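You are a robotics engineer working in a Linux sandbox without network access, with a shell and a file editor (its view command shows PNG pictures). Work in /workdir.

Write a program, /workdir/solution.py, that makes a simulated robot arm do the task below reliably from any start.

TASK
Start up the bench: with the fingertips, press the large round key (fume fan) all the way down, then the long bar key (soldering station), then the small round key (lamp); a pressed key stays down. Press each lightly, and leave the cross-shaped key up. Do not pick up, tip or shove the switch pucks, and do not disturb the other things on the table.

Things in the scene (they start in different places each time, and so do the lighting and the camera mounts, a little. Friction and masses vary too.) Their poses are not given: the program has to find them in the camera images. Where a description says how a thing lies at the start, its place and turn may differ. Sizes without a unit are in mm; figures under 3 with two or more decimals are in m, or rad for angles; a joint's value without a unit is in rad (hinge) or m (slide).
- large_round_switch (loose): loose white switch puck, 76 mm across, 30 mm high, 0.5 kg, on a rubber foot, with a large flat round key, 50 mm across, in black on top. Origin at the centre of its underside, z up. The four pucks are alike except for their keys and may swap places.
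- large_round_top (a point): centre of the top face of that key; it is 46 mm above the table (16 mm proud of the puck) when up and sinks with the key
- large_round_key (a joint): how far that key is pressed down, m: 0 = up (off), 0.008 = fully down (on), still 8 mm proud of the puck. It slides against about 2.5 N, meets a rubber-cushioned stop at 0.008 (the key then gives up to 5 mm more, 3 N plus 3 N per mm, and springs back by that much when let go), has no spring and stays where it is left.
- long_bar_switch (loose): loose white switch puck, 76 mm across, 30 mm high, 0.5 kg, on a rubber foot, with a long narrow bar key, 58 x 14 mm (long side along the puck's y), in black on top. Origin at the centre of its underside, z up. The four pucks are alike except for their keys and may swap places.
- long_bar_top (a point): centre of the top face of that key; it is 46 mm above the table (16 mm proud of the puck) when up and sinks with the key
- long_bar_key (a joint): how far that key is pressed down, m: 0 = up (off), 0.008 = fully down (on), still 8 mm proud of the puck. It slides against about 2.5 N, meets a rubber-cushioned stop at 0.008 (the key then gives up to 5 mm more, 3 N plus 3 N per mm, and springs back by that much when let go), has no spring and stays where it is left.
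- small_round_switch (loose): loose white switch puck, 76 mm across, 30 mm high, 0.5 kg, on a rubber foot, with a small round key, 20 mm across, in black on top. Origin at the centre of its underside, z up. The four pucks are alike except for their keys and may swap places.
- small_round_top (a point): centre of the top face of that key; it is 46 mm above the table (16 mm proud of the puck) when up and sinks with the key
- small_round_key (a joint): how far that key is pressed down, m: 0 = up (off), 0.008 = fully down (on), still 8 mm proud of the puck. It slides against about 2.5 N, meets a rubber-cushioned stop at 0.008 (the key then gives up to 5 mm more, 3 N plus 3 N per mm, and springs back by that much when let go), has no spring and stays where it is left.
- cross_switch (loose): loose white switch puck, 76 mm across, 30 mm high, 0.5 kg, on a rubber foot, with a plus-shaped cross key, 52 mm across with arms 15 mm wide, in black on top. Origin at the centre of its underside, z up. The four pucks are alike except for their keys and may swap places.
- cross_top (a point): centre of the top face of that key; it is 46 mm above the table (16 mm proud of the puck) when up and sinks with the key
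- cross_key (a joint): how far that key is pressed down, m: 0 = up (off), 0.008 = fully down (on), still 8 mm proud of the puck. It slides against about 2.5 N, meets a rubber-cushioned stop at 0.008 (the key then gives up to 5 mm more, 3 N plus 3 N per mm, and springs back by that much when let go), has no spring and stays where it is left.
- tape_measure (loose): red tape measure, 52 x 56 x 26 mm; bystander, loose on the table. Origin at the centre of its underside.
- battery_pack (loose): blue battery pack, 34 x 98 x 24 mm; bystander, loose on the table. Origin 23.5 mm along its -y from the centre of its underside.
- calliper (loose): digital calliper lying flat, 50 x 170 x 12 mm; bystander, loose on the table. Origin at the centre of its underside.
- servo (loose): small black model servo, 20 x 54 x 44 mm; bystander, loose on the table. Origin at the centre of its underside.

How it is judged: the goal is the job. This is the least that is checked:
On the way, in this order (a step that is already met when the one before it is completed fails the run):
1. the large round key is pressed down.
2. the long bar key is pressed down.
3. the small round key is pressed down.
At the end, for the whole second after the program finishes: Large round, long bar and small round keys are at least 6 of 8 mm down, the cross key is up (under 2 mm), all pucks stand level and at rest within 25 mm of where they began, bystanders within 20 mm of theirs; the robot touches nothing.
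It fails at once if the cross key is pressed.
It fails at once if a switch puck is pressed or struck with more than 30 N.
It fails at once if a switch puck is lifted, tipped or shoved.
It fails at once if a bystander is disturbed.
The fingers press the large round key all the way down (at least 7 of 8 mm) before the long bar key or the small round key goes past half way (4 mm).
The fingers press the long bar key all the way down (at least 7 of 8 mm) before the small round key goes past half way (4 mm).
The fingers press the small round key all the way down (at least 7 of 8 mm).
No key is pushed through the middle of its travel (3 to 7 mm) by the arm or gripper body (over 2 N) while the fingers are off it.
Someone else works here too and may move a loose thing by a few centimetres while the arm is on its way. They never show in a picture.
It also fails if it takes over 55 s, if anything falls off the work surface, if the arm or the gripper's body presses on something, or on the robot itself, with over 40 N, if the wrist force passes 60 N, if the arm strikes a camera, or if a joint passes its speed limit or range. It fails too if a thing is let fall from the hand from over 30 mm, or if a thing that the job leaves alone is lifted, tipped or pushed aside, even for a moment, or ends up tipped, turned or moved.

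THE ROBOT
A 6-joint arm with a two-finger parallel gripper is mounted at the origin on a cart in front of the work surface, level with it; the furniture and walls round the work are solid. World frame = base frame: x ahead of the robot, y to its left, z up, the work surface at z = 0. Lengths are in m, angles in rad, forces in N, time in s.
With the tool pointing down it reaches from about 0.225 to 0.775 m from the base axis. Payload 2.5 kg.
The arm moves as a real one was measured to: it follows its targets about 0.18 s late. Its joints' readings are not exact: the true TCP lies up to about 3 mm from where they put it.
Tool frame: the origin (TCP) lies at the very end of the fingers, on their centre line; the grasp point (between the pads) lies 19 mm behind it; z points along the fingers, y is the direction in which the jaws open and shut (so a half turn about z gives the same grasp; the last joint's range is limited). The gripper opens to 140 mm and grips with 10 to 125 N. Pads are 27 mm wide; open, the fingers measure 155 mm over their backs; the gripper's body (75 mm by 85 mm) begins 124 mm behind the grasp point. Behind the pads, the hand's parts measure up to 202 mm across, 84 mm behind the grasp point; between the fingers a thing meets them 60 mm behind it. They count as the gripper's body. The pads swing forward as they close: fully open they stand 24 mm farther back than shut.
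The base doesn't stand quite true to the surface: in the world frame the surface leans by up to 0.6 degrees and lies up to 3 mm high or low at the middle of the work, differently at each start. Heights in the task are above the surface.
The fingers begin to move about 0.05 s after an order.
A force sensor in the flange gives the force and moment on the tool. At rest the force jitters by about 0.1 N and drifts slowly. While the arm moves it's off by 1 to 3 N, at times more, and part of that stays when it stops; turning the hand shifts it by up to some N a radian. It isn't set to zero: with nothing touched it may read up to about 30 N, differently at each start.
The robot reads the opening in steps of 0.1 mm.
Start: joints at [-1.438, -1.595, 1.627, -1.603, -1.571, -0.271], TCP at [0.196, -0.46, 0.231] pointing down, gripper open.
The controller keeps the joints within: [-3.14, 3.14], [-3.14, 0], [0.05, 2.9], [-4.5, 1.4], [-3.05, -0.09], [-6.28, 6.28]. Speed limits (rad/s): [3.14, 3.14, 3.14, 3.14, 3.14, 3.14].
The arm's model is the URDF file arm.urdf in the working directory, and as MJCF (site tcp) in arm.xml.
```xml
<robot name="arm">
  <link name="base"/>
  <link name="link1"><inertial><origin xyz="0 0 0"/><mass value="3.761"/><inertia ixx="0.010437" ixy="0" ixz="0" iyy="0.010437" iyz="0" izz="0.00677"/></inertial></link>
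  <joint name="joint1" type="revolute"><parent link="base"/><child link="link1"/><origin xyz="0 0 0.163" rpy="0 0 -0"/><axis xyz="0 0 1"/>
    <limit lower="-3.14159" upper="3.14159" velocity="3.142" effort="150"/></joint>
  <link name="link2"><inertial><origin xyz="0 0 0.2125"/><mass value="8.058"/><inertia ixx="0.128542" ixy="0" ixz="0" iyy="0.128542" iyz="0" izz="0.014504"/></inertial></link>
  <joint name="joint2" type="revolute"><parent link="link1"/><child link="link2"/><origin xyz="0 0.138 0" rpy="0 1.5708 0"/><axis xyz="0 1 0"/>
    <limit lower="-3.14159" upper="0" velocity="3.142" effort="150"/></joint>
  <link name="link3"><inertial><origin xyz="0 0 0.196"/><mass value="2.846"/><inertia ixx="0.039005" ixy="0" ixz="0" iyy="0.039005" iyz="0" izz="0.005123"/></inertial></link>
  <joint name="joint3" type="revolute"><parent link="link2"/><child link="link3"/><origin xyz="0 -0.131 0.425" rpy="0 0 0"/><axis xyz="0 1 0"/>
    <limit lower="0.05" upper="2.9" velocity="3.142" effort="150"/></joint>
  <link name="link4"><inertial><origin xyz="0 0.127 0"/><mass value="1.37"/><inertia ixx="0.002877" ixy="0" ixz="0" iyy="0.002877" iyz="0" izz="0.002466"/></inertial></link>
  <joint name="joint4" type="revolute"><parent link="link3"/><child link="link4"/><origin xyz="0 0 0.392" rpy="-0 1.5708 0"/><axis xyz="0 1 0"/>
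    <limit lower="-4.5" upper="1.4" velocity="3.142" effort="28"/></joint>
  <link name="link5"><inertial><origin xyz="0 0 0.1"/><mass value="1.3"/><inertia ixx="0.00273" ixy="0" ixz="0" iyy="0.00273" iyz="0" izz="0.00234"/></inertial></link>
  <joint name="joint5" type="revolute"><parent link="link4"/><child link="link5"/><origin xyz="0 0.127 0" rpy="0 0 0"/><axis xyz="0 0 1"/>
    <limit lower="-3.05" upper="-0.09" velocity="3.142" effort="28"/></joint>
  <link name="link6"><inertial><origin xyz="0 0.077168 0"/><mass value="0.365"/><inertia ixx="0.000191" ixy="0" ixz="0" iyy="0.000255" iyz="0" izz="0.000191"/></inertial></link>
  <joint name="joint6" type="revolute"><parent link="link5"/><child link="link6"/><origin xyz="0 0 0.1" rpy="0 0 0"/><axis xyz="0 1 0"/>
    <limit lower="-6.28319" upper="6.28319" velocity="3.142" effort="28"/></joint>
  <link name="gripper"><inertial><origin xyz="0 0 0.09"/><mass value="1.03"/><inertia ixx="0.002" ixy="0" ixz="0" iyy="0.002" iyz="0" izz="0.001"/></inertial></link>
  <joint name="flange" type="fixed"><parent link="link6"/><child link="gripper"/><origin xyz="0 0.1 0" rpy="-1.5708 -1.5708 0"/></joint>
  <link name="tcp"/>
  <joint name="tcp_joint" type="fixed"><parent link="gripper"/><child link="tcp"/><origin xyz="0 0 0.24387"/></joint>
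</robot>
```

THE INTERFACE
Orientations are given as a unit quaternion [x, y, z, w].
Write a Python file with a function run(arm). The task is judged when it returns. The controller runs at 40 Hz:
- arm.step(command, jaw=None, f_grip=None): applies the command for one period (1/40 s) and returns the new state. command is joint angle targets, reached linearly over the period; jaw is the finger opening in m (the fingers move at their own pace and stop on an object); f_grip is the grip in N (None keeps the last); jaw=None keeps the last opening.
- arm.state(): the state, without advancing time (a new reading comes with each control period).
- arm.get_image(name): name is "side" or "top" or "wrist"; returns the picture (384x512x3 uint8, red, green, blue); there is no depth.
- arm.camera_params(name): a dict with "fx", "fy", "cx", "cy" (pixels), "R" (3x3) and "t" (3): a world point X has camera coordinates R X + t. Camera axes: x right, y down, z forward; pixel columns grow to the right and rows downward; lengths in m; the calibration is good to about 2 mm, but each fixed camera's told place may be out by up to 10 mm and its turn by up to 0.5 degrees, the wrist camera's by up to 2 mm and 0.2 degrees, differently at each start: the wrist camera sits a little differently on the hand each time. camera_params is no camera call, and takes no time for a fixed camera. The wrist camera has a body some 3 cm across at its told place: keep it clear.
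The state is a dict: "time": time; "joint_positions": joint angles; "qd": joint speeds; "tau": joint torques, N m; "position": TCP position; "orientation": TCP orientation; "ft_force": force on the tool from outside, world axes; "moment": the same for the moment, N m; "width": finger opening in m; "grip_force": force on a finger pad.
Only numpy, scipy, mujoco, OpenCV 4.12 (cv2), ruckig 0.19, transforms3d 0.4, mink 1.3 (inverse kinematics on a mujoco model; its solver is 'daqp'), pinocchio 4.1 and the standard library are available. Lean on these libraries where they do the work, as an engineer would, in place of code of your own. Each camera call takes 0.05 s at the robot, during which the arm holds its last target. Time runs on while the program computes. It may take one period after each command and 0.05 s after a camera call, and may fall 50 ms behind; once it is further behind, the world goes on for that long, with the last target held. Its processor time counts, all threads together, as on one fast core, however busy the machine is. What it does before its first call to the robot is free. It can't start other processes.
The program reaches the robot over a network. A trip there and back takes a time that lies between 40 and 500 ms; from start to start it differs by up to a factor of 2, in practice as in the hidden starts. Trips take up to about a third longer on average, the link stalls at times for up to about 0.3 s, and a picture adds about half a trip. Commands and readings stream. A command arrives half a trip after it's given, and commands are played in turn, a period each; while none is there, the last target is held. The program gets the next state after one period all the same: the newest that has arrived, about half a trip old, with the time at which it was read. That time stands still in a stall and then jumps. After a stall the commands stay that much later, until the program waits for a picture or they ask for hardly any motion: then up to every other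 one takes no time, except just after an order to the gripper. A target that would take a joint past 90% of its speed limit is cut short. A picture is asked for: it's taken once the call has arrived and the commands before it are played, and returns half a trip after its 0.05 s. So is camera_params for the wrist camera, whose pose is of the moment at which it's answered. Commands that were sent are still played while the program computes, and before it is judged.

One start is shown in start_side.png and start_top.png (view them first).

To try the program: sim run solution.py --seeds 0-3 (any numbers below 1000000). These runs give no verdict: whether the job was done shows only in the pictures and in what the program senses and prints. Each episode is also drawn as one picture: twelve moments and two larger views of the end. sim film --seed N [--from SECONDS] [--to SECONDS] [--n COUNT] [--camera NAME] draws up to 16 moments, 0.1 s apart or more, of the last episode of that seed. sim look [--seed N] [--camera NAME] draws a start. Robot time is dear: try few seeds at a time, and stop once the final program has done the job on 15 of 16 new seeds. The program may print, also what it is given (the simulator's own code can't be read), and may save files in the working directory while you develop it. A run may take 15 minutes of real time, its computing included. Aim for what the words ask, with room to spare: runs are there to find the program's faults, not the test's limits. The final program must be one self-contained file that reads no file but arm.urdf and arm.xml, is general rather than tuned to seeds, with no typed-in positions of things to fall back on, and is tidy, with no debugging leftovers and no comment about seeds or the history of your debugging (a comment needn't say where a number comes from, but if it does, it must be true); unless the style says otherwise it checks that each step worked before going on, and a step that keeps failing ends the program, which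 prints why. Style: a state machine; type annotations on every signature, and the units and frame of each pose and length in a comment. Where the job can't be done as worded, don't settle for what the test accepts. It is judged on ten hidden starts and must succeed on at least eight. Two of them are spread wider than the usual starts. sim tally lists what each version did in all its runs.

View /workdir/start_side.png

View /workdir/start_top.png

```bash
cd /workdir; ls -la; cat arm.xml; sim --help; nproc
```

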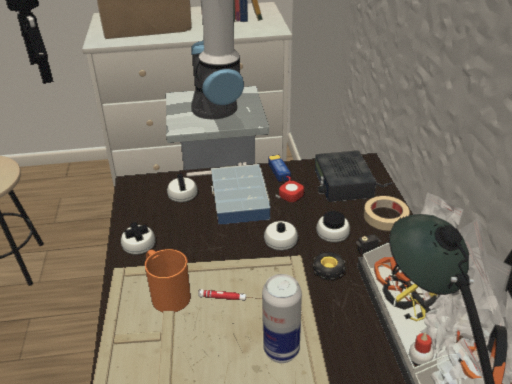

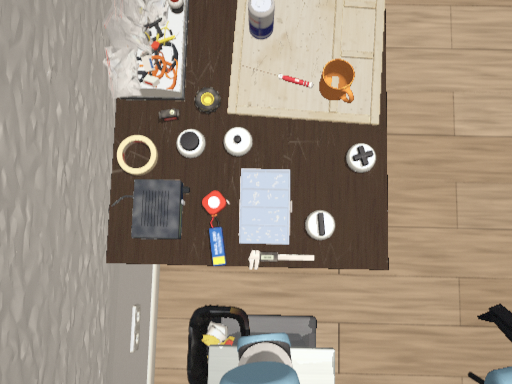

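```text
total 584
drwxr-xr-x  3 agent agent   4096 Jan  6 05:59 .
drwxr-xr-x 23 root  root    4096 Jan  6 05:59 ..
-rw-r--r--  1 agent agent   2854 Jan  1  1970 arm.urdf
-rw-r--r--  1 agent agent   1910 Jan  1  1970 arm.xml
drwxr-xr-x  2 agent agent   4096 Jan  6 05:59 pics
-rw-r--r--  1 agent agent 303620 Jan  1  1970 start_side.png
-rw-r--r--  1 agent agent 269234 Jan  1  1970 start_top.png
<mujoco model="arm">
  <compiler angle="radian" eulerseq="XYZ"/>
  <worldbody>
    <body name="link1" pos="0 0 0.163" euler="0 0 -0">
      <joint name="joint1" axis="0 0 1" range="-3.14159 3.14159" armature="2.92"/>
      <inertial pos="0 0 0" mass="3.761" fullinertia="0.010437 0.010437 0.00677 0 0 0"/>
      <body name="link2" pos="0 0.138 0" euler="0 1.5708 0">
        <joint name="joint2" axis="0 1 0" range="-3.14159 0" armature="2.93"/>
        <inertial pos="0 0 0.2125" mass="8.058" fullinertia="0.128542 0.128542 0.014504 0 0 0"/>
        <body name="link3" pos="0 -0.131 0.425" euler="0 0 0">
          <joint name="joint3" axis="0 1 0" range="0.05 2.9" armature="2.59"/>
          <inertial pos="0 0 0.196" mass="2.846" fullinertia="0.039005 0.039005 0.005123 0 0 0"/>
          <body name="link4" pos="0 0 0.392" euler="-0 1.5708 0">
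            <joint name="joint4" axis="0 1 0" range="-4.5 1.4" armature="0.304"/>
            <inertial pos="0 0.127 0" mass="1.37" fullinertia="0.002877 0.002877 0.002466 0 0 0"/>
            <body name="link5" pos="0 0.127 0" euler="0 0 0">
              <joint name="joint5" axis="0 0 1" range="-3.05 -0.09" armature="0.299"/>
              <inertial pos="0 0 0.1" mass="1.3" fullinertia="0.00273 0.00273 0.00234 0 0 0"/>
              <body name="link6" pos="0 0 0.1" euler="0 0 0">
                <joint name="joint6" axis="0 1 0" range="-6.28319 6.28319" armature="0.292"/>
                <inertial pos="0 0.077168 0" mass="0.365" fullinertia="0.000191 0.000255 0.000191 0 0 0"/>
                <body name="gripper" pos="0 0.1 0" euler="-1.5708 -1.5708 0">
                  <inertial pos="0 0 0.090" mass="1.03" diaginertia="0.002 0.002 0.001"/>
                  <site name="tcp" pos="0 0 0.24387"/>
                </body>
              </body>
            </body>
          </body>
        </body>
      </body>
    </body>
  </worldbody>
</mujoco>usage: sim [-h] {run,look,film,tally} ...

positional arguments:
  {run,look,film,tally}

options:
  -h, --help            show this help message and exit
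4
```

```bash
cd /workdir; for c in run look film tally; do sim $c --help; done; for s in 1 2 3 4 5 6; do sim look --seed $s --camera top; done; ls pics
```

```text
usage: sim run [-h] [--seeds SEEDS] [--film] program

positional arguments:
  program

options:
  -h, --help     show this help message and exit
  --seeds SEEDS
  --film
usage: sim look [-h] [--seed SEED] [--camera CAMERA]

options:
  -h, --help       show this help message and exit
  --seed SEED
  --camera CAMERA
usage: sim film [-h] [--seed SEED] [--from START] [--to STOP] [--n N]
                [--camera CAMERA]

options:
  -h, --help       show this help message and exit
  --seed SEED
  --from START
  --to STOP
  --n N
  --camera CAMERA
usage: sim tally [-h] [program]

positional arguments:
  program

options:
  -h, --help  show this help message and exit
picture: /workdir/pics/look_1.png
picture: /workdir/pics/look_2.png
picture: /workdir/pics/look_3.png
picture: /workdir/pics/look_4.png
picture: /workdir/pics/look_5.png
picture: /workdir/pics/look_6.png
look_1.png
look_2.png
look_3.png
look_4.png
look_5.png
look_6.png
```

```bash
cd /workdir; python -c "
import cv2,numpy as np
im=[cv2.imread(f'pics/look_{i}.png') for i in range(1,7)]
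print(im[0].shape)
cv2.imwrite('m.png',np.vstack([np.hstack(im[:3]),np.hstack(im[3:])]))"
cat > probe.py <<'E'
import numpy as np, cv2, pickle
def run(arm):
    s=arm.state(); print(s)
    for n in ['top','side','wrist']:
        t=arm.state()['time']
        p=arm.camera_params(n); im=arm.get_image(n)
        R=np.array(p['R']);print(n,p,'pos',-R.T@np.array(p['t']))
        cv2.imwrite(f'p_{n}.png',im[...,::-1])
        s=arm.step(s['joint_positions']); print(t,s['time'])
E
sim run probe.py --seeds 1
```

View /workdir/m.png

```text
(384, 512, 3)
seed 1: ran (1.96 s)
  peaks (forces smoothed over 0.04 s; joint_speed as a share of its limit): {'wrist_N': 0.02, 'joint_speed': 0.0}
  printed:
    {'time': 0.0, 'joint_positions': array([-1.438296, -1.5945  ,  1.6272  , -1.603512, -1.5708  , -0.271296]), 'qd': array([-3.60558544e-04, -9.74251629e-07, -5.88917357e-04,  1.76109922e-04,
            9.13381314e-04,  7.22180958e-04]), 'tau': array([ 1.92312736e-01, -2.25399521e+01, -2.37019118e+01, -2.64387438e+00,
            2.74319749e-02,  7.54326536e-03]), 'position': array([ 0.19646601, -0.45979728,  0.23120006]), 'orientation': array([ 8.34539447e-01, -5.50948193e-01,  3.75812887e-06,  7.11771845e-06]), 'ft_force': array([  2.51424496, -16.18946472,  -7.32279068]), 'moment': array([0.0446392 , 0.00407493, 0.01618362]), 'grip_force': 0.0, 'width': 0.140008}
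    top {'fx': 524.8300848911193, 'fy': 524.8300848911193, 'cx': 255.60301379326756, 'cy': 188.9148576754974, 'R': array([[-0.01898796, -0.99981731,  0.00219068],
           [-0.9918946 ,  0.01856207, -0.12570028],
           [ 0.12563665, -0.00455972, -0.99206585]]), 't': array([0.04950047, 0.53402042, 1.29600545])} pos [0.3678061  0.04548833 1.35274082]
    0.0 0.1417
    side {'fx': 544.5672926339379, 'fy': 544.5672926339379, 'cx': 249.69917365556893, 'cy': 186.60452678409564, 'R': array([[ 0.06786861,  0.99763294, -0.01106164],
           [ 0.59070834, -0.04911574, -0.80538891],
           [-0.80402581,  0.04812643, -0.59264352]]), 't': array([-0.05268246, -0.28405229,  1.81276916])} pos [ 1.62888074 -0.04863578  0.84497058]
    0.1417 0.3333
    wrist {'fx': 365.63441074647335, 'fy': 365.63441074647335, 'cx': 257.9153403980304, 'cy': 194.79222343541932, 'R': array([[-0.91969884, -0.39262116, -0.00163257],
           [-0.38193901,  0.8936974 ,  0.23543057],
           [-0.090976  ,  0.21714877, -0.9718898 ]]), 't': array([0.00928729, 0.45618412, 0.57880844])} pos [ 0.23543369 -0.52973172  0.45515349]
    0.3333 0.5917
seed 1 drawn, picture: /workdir/pics/film_1_1.png
1 run
```

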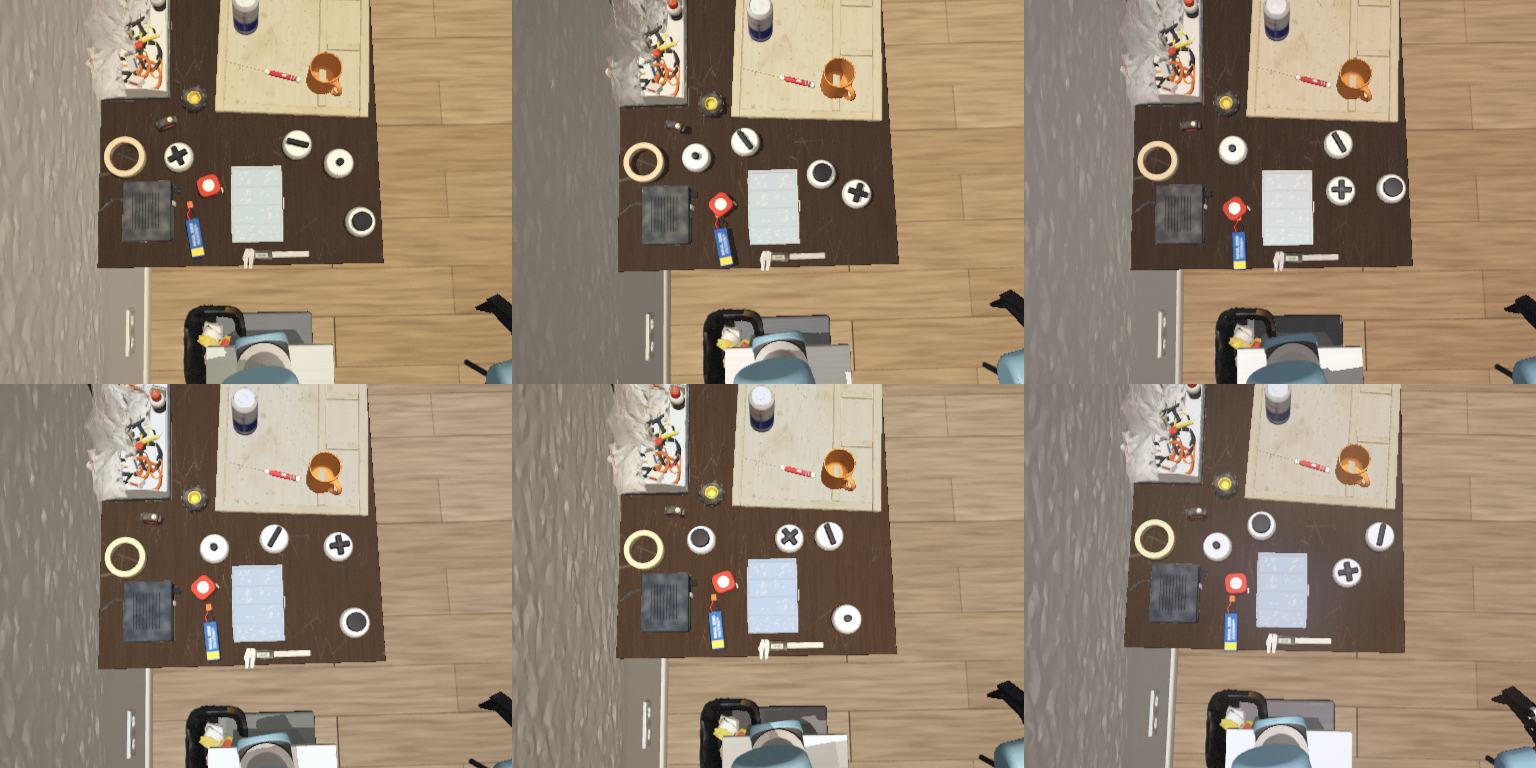

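```bash
cd /workdir; mkdir -p d; cat > probe.py <<'E'
import numpy as np, cv2, pickle, mujoco
from scipy.spatial.transform import Rotation as Ro
m=mujoco.MjModel.from_xml_path('arm.xml'); d=mujoco.MjData(m)
def fk(q):
    d.qpos[:]=q; mujoco.mj_kinematics(m,d); mujoco.mj_comPos(m,d)
    return d.site_xpos[0].copy(), d.site_xmat[0].reshape(3,3).copy()
def ik(p,q):
    a=np.arctan2(p[1],p[0])*0
    R=np.array([[np.cos(a),np.sin(a),0],[np.sin(a),-np.cos(a),0],[0,0,-1]])
    q=q.copy()
    for i in range(50):
        x,r=fk(q); e=np.r_[p-x,Ro.from_matrix(R@r.T).as_rotvec()]
        if np.linalg.norm(e)<1e-6:break
        J=np.zeros((6,6)); mujoco.mj_jacSite(m,d,J[:3],J[3:],0)
        dq=np.linalg.solve(J,e); q+=dq*min(1,.3/abs(dq).max())
    return q
def run(arm):
    log=[];shots=[]
    q=arm.state()['joint_positions'].copy()
    def step(c):
        s=arm.step(c,jaw=0.0,f_grip=30); s=dict(s); s['cmd']=fk(c)[0]; log.append(s)
    def go(p,T,lin=False):
        nonlocal q
        q1=ik(np.array(p),q); n=int(T*40)
        for i in range(1,n+1):
            u=i/n; u=u if lin else u**3*(10-15*u+6*u*u); step(q+(q1-q)*u)
        q=q1
    def hold(T):
        for i in range(int(T*40)): step(q)
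    def shot(n):
        im=arm.get_image(n); p=arm.camera_params(n); step(q)
        shots.append((n,im,p,log[-1])); cv2.imwrite(f'd/s{len(shots)}.png',im[...,::-1])
        if n=='wrist':
            x,r=fk(log[-1]['joint_positions']); R=p['R']; c=-R.T@p['t']
            print(np.round(r.T@(c-x)*1000,2), np.round(Ro.from_matrix(R@r).as_rotvec(degrees=True),3),np.round((x-fk(q)[0])*1e3,2))
        return im,p
    im,p=shot('top'); shot('side'); shot('wrist')
    def bp(u,v):
        R=p['R'];c=-R.T@p['t'];r=R.T@np.array([(u-p['cx'])/p['fx'],(v-p['cy'])/p['fy'],1]); return (c+r*(0.046-c[2])/r[2])[:2]
    P=[bp(*a) for a in [(361,221),(297,144),(340,162),(178,156)]]
    print(P)
    for i,xy in enumerate(P):
        go([*xy,0.15],2.5 if i==0 else 1.6); hold(.6); shot('wrist')
        go([*xy,0.10],.7); hold(.6); shot('wrist')
        go([*xy,0.06],.7); hold(.6); shot('wrist')
        if i==0:
            hold(.5); go([*xy,0.052],.5);hold(1); f0=log[-1]['ft_force'][2]
            z=.052
            while z>.03 and log[-1]['ft_force'][2]-f0<9:
                z-=0.0001; go([*xy,z],.0251,True)
            hold(1); go([*xy,0.06],.7); hold(.6); shot('wrist')
            go([*xy,0.10],.7); hold(.6); shot('wrist')
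        go([*xy,0.15],.8)
    pickle.dump((log,shots),open('d/probe.pkl','wb'))
E
sim run probe.py --seeds 1; python -c "
import cv2,numpy as np
im=[cv2.imread(f'd/s{i}.png') for i in [4,5,6,7,8,9,10,11,12,13,14,16]]
cv2.imwrite('m.png',np.vstack([np.hstack(im[i:i+4]) for i in (0,4,8)]))"; python -c "import matplotlib"
```

View /workdir/m.png

```text
seed 1: ran (38.73 s, 0.07 s of it while the program computed)
  peaks (forces smoothed over 0.04 s; joint_speed as a share of its limit): {'wrist_N': 12.37, 'joint_speed': 0.24}
  printed:
    [  79.62   -8.36 -223.96] [ 10.615  10.765 -89.545] [-0.01 -0.   -0.01]
    [array([ 0.44781373, -0.22154456]), array([ 0.64619942, -0.06773461]), array([ 0.59785019, -0.17505949]), array([0.62085848, 0.23411471])]
    [  79.63   -8.36 -223.96] [ 10.616  10.766 -89.545] [-0. -0.  0.]
    [  79.62   -8.35 -223.96] [ 10.615  10.766 -89.545] [-0.  0.  0.]
    [  79.62   -8.35 -223.95] [ 10.616  10.767 -89.546] [0.01 0.   0.01]
    [  79.63   -8.36 -223.96] [ 10.615  10.765 -89.544] [-0.01 -0.    0.  ]
    [  79.62   -8.35 -223.97] [ 10.616  10.764 -89.545] [-0.    0.01 -0.01]
    [  79.63   -8.35 -223.96] [ 10.615  10.765 -89.545] [-0.01  0.   -0.  ]
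    [  79.62   -8.36 -223.97] [ 10.615  10.765 -89.545] [-0. -0. -0.]
    [  79.62   -8.35 -223.96] [ 10.616  10.766 -89.545] [ 0. -0.  0.]
    [  79.62   -8.36 -223.96] [ 10.616  10.766 -89.544] [ 0.   -0.01  0.  ]
    [  79.63   -8.36 -223.96] [ 10.616  10.765 -89.545] [-0. -0. -0.]
    [  79.62   -8.35 -223.96] [ 10.616  10.765 -89.545] [0.   0.01 0.  ]
    [  79.62   -8.36 -223.96] [ 10.615  10.766 -89.544] [ 0.   -0.01 -0.  ]
    [  79.62   -8.35 -223.97] [ 10.615  10.766 -89.545] [ 0. -0. -0.]
    [  79.63   -8.35 -223.95] [ 10.615  10.767 -89.545] [-0.   -0.    0.01]
seed 1 drawn, picture: /workdir/pics/film_2_1.png
1 run
Traceback (most recent call last):
  File "<string>", line 1, in <module>
    import matplotlib
ModuleNotFoundError: No module named 'matplotlib'
```

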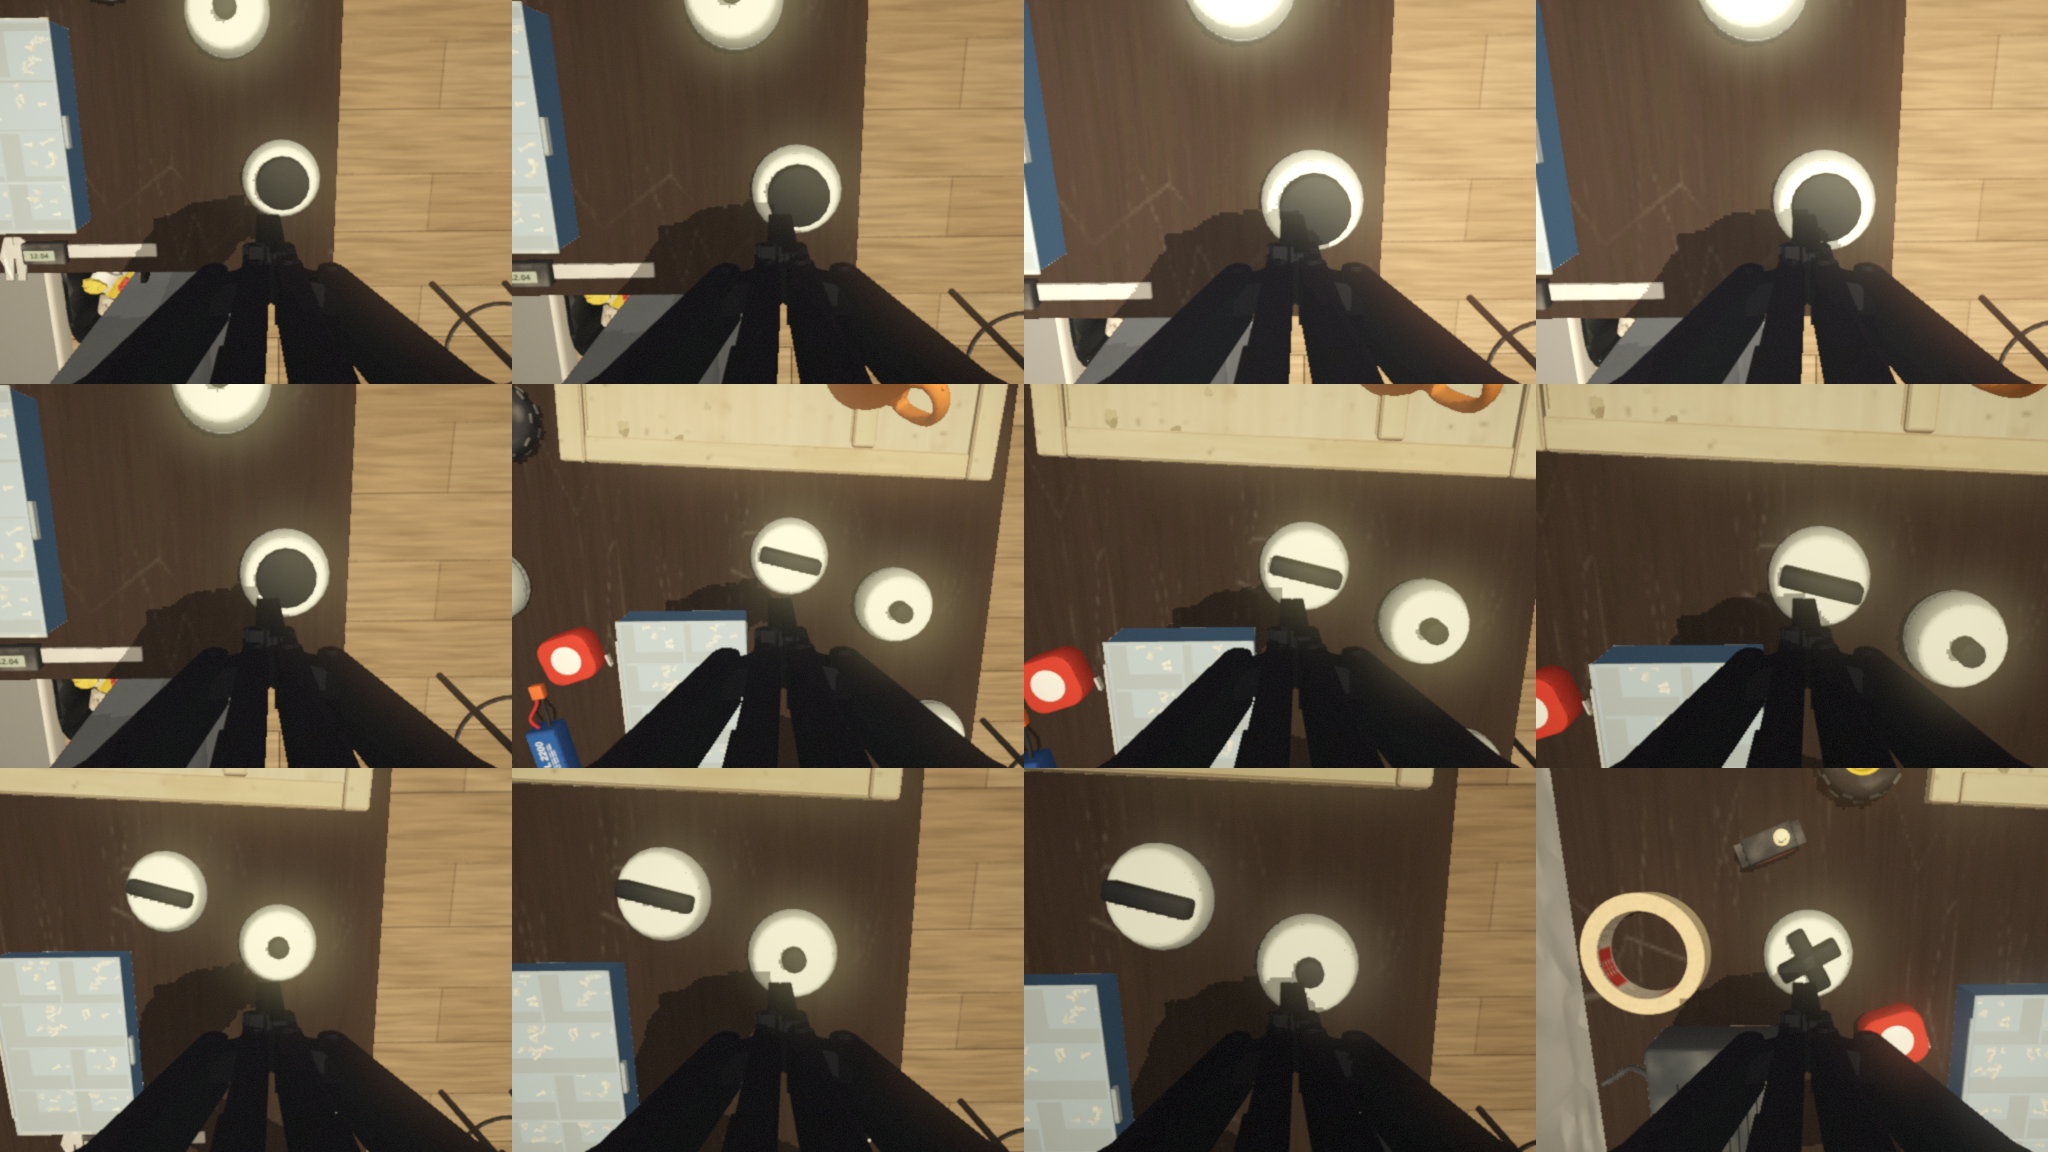

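```bash
cd /workdir; python -c "
import pickle,numpy as np
np.set_printoptions(precision=2,suppress=True)
log,shots=pickle.load(open('d/probe.pkl','rb'))
for s in log[90:620:4]: print('%.2f'%s['time'],'%.1f %.1f'%(s['cmd'][2]*1e3,s['position'][2]*1e3),s['ft_force'],s['width'])
im=[shots[i][1] for i in (4,7,9,12,15)]
import cv2
cv2.imwrite('m.png',cv2.resize(np.hstack([i[130:250,220:340,::-1] for i in im]),None,fx=3.3,fy=3.3,interpolation=cv2.INTER_NEAREST))
"
```

View /workdir/m.png

```text
2.77 151.1 157.0 [  3.78 -12.01  -6.72] 0.0
2.88 150.4 154.4 [  4.26 -11.42  -7.46] 0.0
2.98 150.0 152.5 [  3.62 -11.76  -7.43] 0.0
3.06 150.0 151.4 [  4.36 -11.91  -7.16] 0.0
3.17 150.0 150.5 [  4.34 -11.78  -7.27] 0.0
3.27 150.0 150.2 [  4.36 -11.87  -7.43] 0.0
3.37 150.0 150.1 [  3.8  -11.82  -7.07] 0.0
3.48 150.0 150.0 [  4.16 -11.94  -7.15] 0.0
3.58 150.0 150.0 [  4.2  -11.96  -7.18] 0.0
3.67 150.0 150.0 [  4.01 -11.99  -7.11] 0.0
3.99 149.5 150.0 [  3.99 -11.75  -7.27] 0.0
4.11 144.8 150.0 [  4.35 -11.63  -7.26] 0.0
4.21 134.6 149.3 [  4.11 -11.95  -7.05] 0.0
4.30 121.5 146.1 [  3.96 -11.39  -6.29] 0.0
4.41 109.5 137.8 [  3.92 -11.52  -5.83] 0.0
4.51 102.1 126.7 [  4.34 -11.63  -7.07] 0.0
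4.60 100.0 116.6 [  4.55 -11.9   -6.72] 0.0
4.71 100.0 107.3 [  4.62 -12.1   -7.92] 0.0
4.79 100.0 103.2 [  4.2  -11.43  -6.97] 0.0
4.90 100.0 101.0 [  4.21 -11.68  -6.48] 0.0
5.01 100.0 100.3 [  4.11 -11.71  -6.78] 0.0
5.11 100.0 100.1 [  4.43 -11.93  -6.51] 0.0
5.19 100.0 100.0 [  4.23 -11.78  -6.32] 0.0
5.54 99.9 100.0 [  4.52 -11.53  -6.3 ] 0.0
5.64 97.2 100.0 [  4.42 -11.66  -6.66] 0.0
5.74 90.0 99.7 [  4.13 -11.58  -6.17] 0.0
5.84 79.8 97.8 [  4.42 -11.84  -6.12] 0.0
5.94 69.7 92.7 [  3.82 -11.46  -6.36] 0.0
6.04 62.7 84.5 [  4.55 -12.    -6.39] 0.0
6.14 60.1 75.2 [  3.99 -11.31  -7.2 ] 0.0
6.24 60.0 67.5 [  3.98 -11.29  -6.93] 0.0
6.34 60.0 62.9 [  3.58 -11.45  -7.53] 0.0
6.44 60.0 61.0 [  4.1  -11.35  -7.11] 0.0
6.54 60.0 60.3 [  4.14 -11.51  -7.03] 0.0
6.64 60.0 60.1 [  4.32 -11.52  -6.87] 0.0
6.74 60.0 60.0 [  4.37 -11.51  -6.83] 0.0
7.11 60.0 60.0 [  4.51 -11.26  -6.73] 0.0
7.21 60.0 60.0 [  4.4  -11.64  -6.78] 0.0
7.31 60.0 60.0 [  4.51 -11.26  -6.56] 0.0
7.41 60.0 60.0 [  4.44 -11.57  -6.76] 0.0
7.51 60.0 60.0 [  4.25 -11.56  -6.74] 0.0
7.61 60.0 60.0 [  4.36 -11.34  -6.76] 0.0
7.71 59.2 60.0 [  4.51 -11.31  -6.81] 0.0
7.81 56.7 60.0 [  4.54 -11.36  -6.87] 0.0
7.91 53.9 59.4 [  4.47 -11.68  -6.73] 0.0
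8.01 52.2 57.7 [  4.42 -11.59  -6.43] 0.0
8.10 52.0 55.5 [  4.13 -11.65  -6.43] 0.0
8.21 52.0 53.4 [  4.24 -11.25  -7.09] 0.0
8.31 52.0 52.5 [  4.04 -11.45  -6.6 ] 0.0
8.41 52.0 52.2 [  4.06 -11.48  -6.71] 0.0
8.50 52.0 52.1 [  4.42 -11.57  -6.63] 0.0
8.61 52.0 52.0 [  4.07 -11.6   -6.56] 0.0
8.70 52.0 52.0 [  3.92 -11.52  -6.59] 0.0
8.81 52.0 52.0 [  4.1  -11.37  -6.61] 0.0
8.91 52.0 52.0 [  4.03 -11.66  -6.81] 0.0
9.00 52.0 52.0 [  4.1  -11.71  -6.46] 0.0
9.11 51.9 52.0 [  4.13 -11.8   -6.68] 0.0
9.21 51.5 52.0 [  3.83 -11.67  -6.68] 0.0
9.31 51.1 51.9 [  3.98 -11.39  -6.7 ] 0.0
9.41 50.7 51.7 [  4.   -11.37  -6.49] 0.0
9.51 50.3 51.3 [  4.02 -11.68  -6.72] 0.0
9.61 49.9 50.9 [  4.04 -11.43  -6.49] 0.0
9.71 49.5 50.5 [  4.24 -11.36  -6.5 ] 0.0
9.81 49.1 50.1 [  3.97 -11.63  -6.36] 0.0
9.91 48.7 49.7 [  3.76 -11.67  -6.62] 0.0
10.01 48.3 49.3 [  3.89 -11.66  -6.86] 0.0
10.11 47.9 48.9 [  3.69 -11.63  -6.37] 0.0
10.21 47.5 48.5 [  4.18 -11.65  -6.55] 0.0
10.31 47.1 48.1 [  4.15 -11.69  -6.84] 0.0
10.39 46.7 47.8 [  3.66 -11.5   -5.23] -0.0
10.51 46.3 47.4 [  3.81 -11.02  -4.16] -0.0
10.61 45.9 47.0 [  3.7  -10.92  -4.51] -0.0
10.71 45.5 46.6 [  3.67 -11.06  -4.47] -0.0
10.81 45.1 46.2 [  3.44 -11.21  -4.48] -0.0
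10.91 44.7 45.8 [  3.89 -11.03  -4.42] -0.0
11.02 44.3 45.4 [  3.74 -10.97  -4.42] -0.0
11.11 43.9 45.0 [  3.81 -10.8   -4.49] -0.0
11.21 43.5 44.6 [  3.6  -11.18  -4.38] -0.0
11.31 43.1 44.2 [  3.54 -11.19  -4.67] -0.0
11.40 42.7 43.9 [  3.75 -11.2   -4.44] -0.0
11.50 42.3 43.5 [  3.69 -11.31  -4.61] -0.0
11.61 41.9 43.0 [  3.41 -11.21  -4.56] -0.0
11.71 41.5 42.6 [  3.61 -11.41  -4.77] -0.0
11.81 41.1 42.2 [  3.29 -11.32  -4.92] -0.0
11.91 40.7 41.8 [  3.49 -11.34  -4.66] -0.0
12.02 40.3 41.4 [  3.63 -11.59  -4.65] -0.0
12.11 39.9 41.0 [  3.33 -11.76  -4.71] -0.0
12.21 39.5 40.6 [  3.36 -11.27  -4.52] -0.0
12.31 39.1 40.2 [  3.38 -11.28  -4.43] -0.0
12.41 38.7 39.8 [  3.1  -11.52  -4.25] -0.0
12.51 38.3 39.5 [  2.82 -11.03  -2.89] -0.0
12.61 37.9 39.1 [  2.43 -10.48  -1.88] -0.0
12.69 37.5 38.8 [  1.94 -10.09  -0.72] -0.0
12.81 37.1 38.4 [ 1.48 -9.78  0.05] -0.0
12.91 36.7 38.0 [ 1.36 -9.64  0.81] -0.0
12.99 36.3 37.7 [ 1.27 -9.51  1.89] -0.0
13.11 36.2 37.3 [ 0.61 -8.99  3.13] -0.0
13.20 36.2 37.0 [ 0.13 -9.19  3.99] -0.0
13.31 36.2 36.8 [ 0.25 -8.75  4.56] -0.0
13.41 36.2 36.7 [-0.   -8.8   4.57] -0.0
13.51 36.2 36.7 [-0.05 -8.52  5.07] -0.0
13.61 36.2 36.7 [ 0.27 -8.59  4.78] -0.0
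13.71 36.2 36.7 [ 0.06 -8.69  4.76] -0.0
13.80 36.2 36.7 [ 0.07 -8.47  4.89] -0.0
13.91 36.2 36.7 [ 0.19 -8.72  4.87] -0.0
14.01 36.2 36.7 [ 0.1  -8.56  4.71] -0.0
14.11 36.4 36.7 [ 0.03 -8.69  4.91] -0.0
14.19 38.6 36.7 [-0.03 -8.6   4.95] -0.0
14.31 43.4 36.9 [ 0.35 -8.74  3.82] -0.0
14.41 49.6 38.4 [ 1.31 -9.7  -1.25] -0.0
14.51 55.4 41.6 [  4.17 -11.15  -8.28] -0.0
14.61 59.0 46.7 [  4.42 -11.31  -7.77] -0.0
14.71 60.0 52.1 [  4.45 -11.45  -7.43] -0.0
14.81 60.0 56.4 [  4.35 -11.77  -7.74] -0.0
14.91 60.0 58.7 [  3.86 -11.32  -7.42] -0.0
15.01 60.0 59.5 [  4.07 -11.88  -7.65] -0.0
15.11 60.0 59.9 [  4.1  -11.95  -7.83] -0.0
15.22 60.0 60.0 [  3.92 -11.65  -7.81] -0.0
15.29 60.0 60.0 [  4.16 -11.88  -7.69] -0.0
15.69 60.1 60.0 [  4.31 -11.85  -7.85] -0.0
15.79 62.7 60.0 [  4.21 -11.87  -7.73] -0.0
15.89 69.7 60.3 [  3.83 -11.79  -8.37] -0.0
15.99 79.8 62.3 [  3.87 -12.09  -8.24] -0.0
16.08 90.0 67.1 [  4.1  -12.34  -8.38] -0.0
16.19 97.2 76.0 [  3.91 -11.72  -8.03] -0.0
16.29 99.9 85.3 [  4.4  -11.35  -7.34] -0.0
16.39 100.0 92.9 [  4.21 -11.57  -7.4 ] -0.0
16.48 100.0 97.1 [  3.93 -11.96  -7.48] -0.0
16.58 100.0 99.0 [  4.14 -11.59  -7.65] -0.0
16.69 100.0 99.7 [  4.07 -11.63  -7.27] -0.0
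16.79 100.0 99.9 [  3.86 -11.49  -7.47] -0.0
16.88 100.0 100.0 [  3.85 -11.7   -7.6 ] -0.0
17.24 100.0 100.0 [  4.07 -11.48  -7.68] -0.0
```

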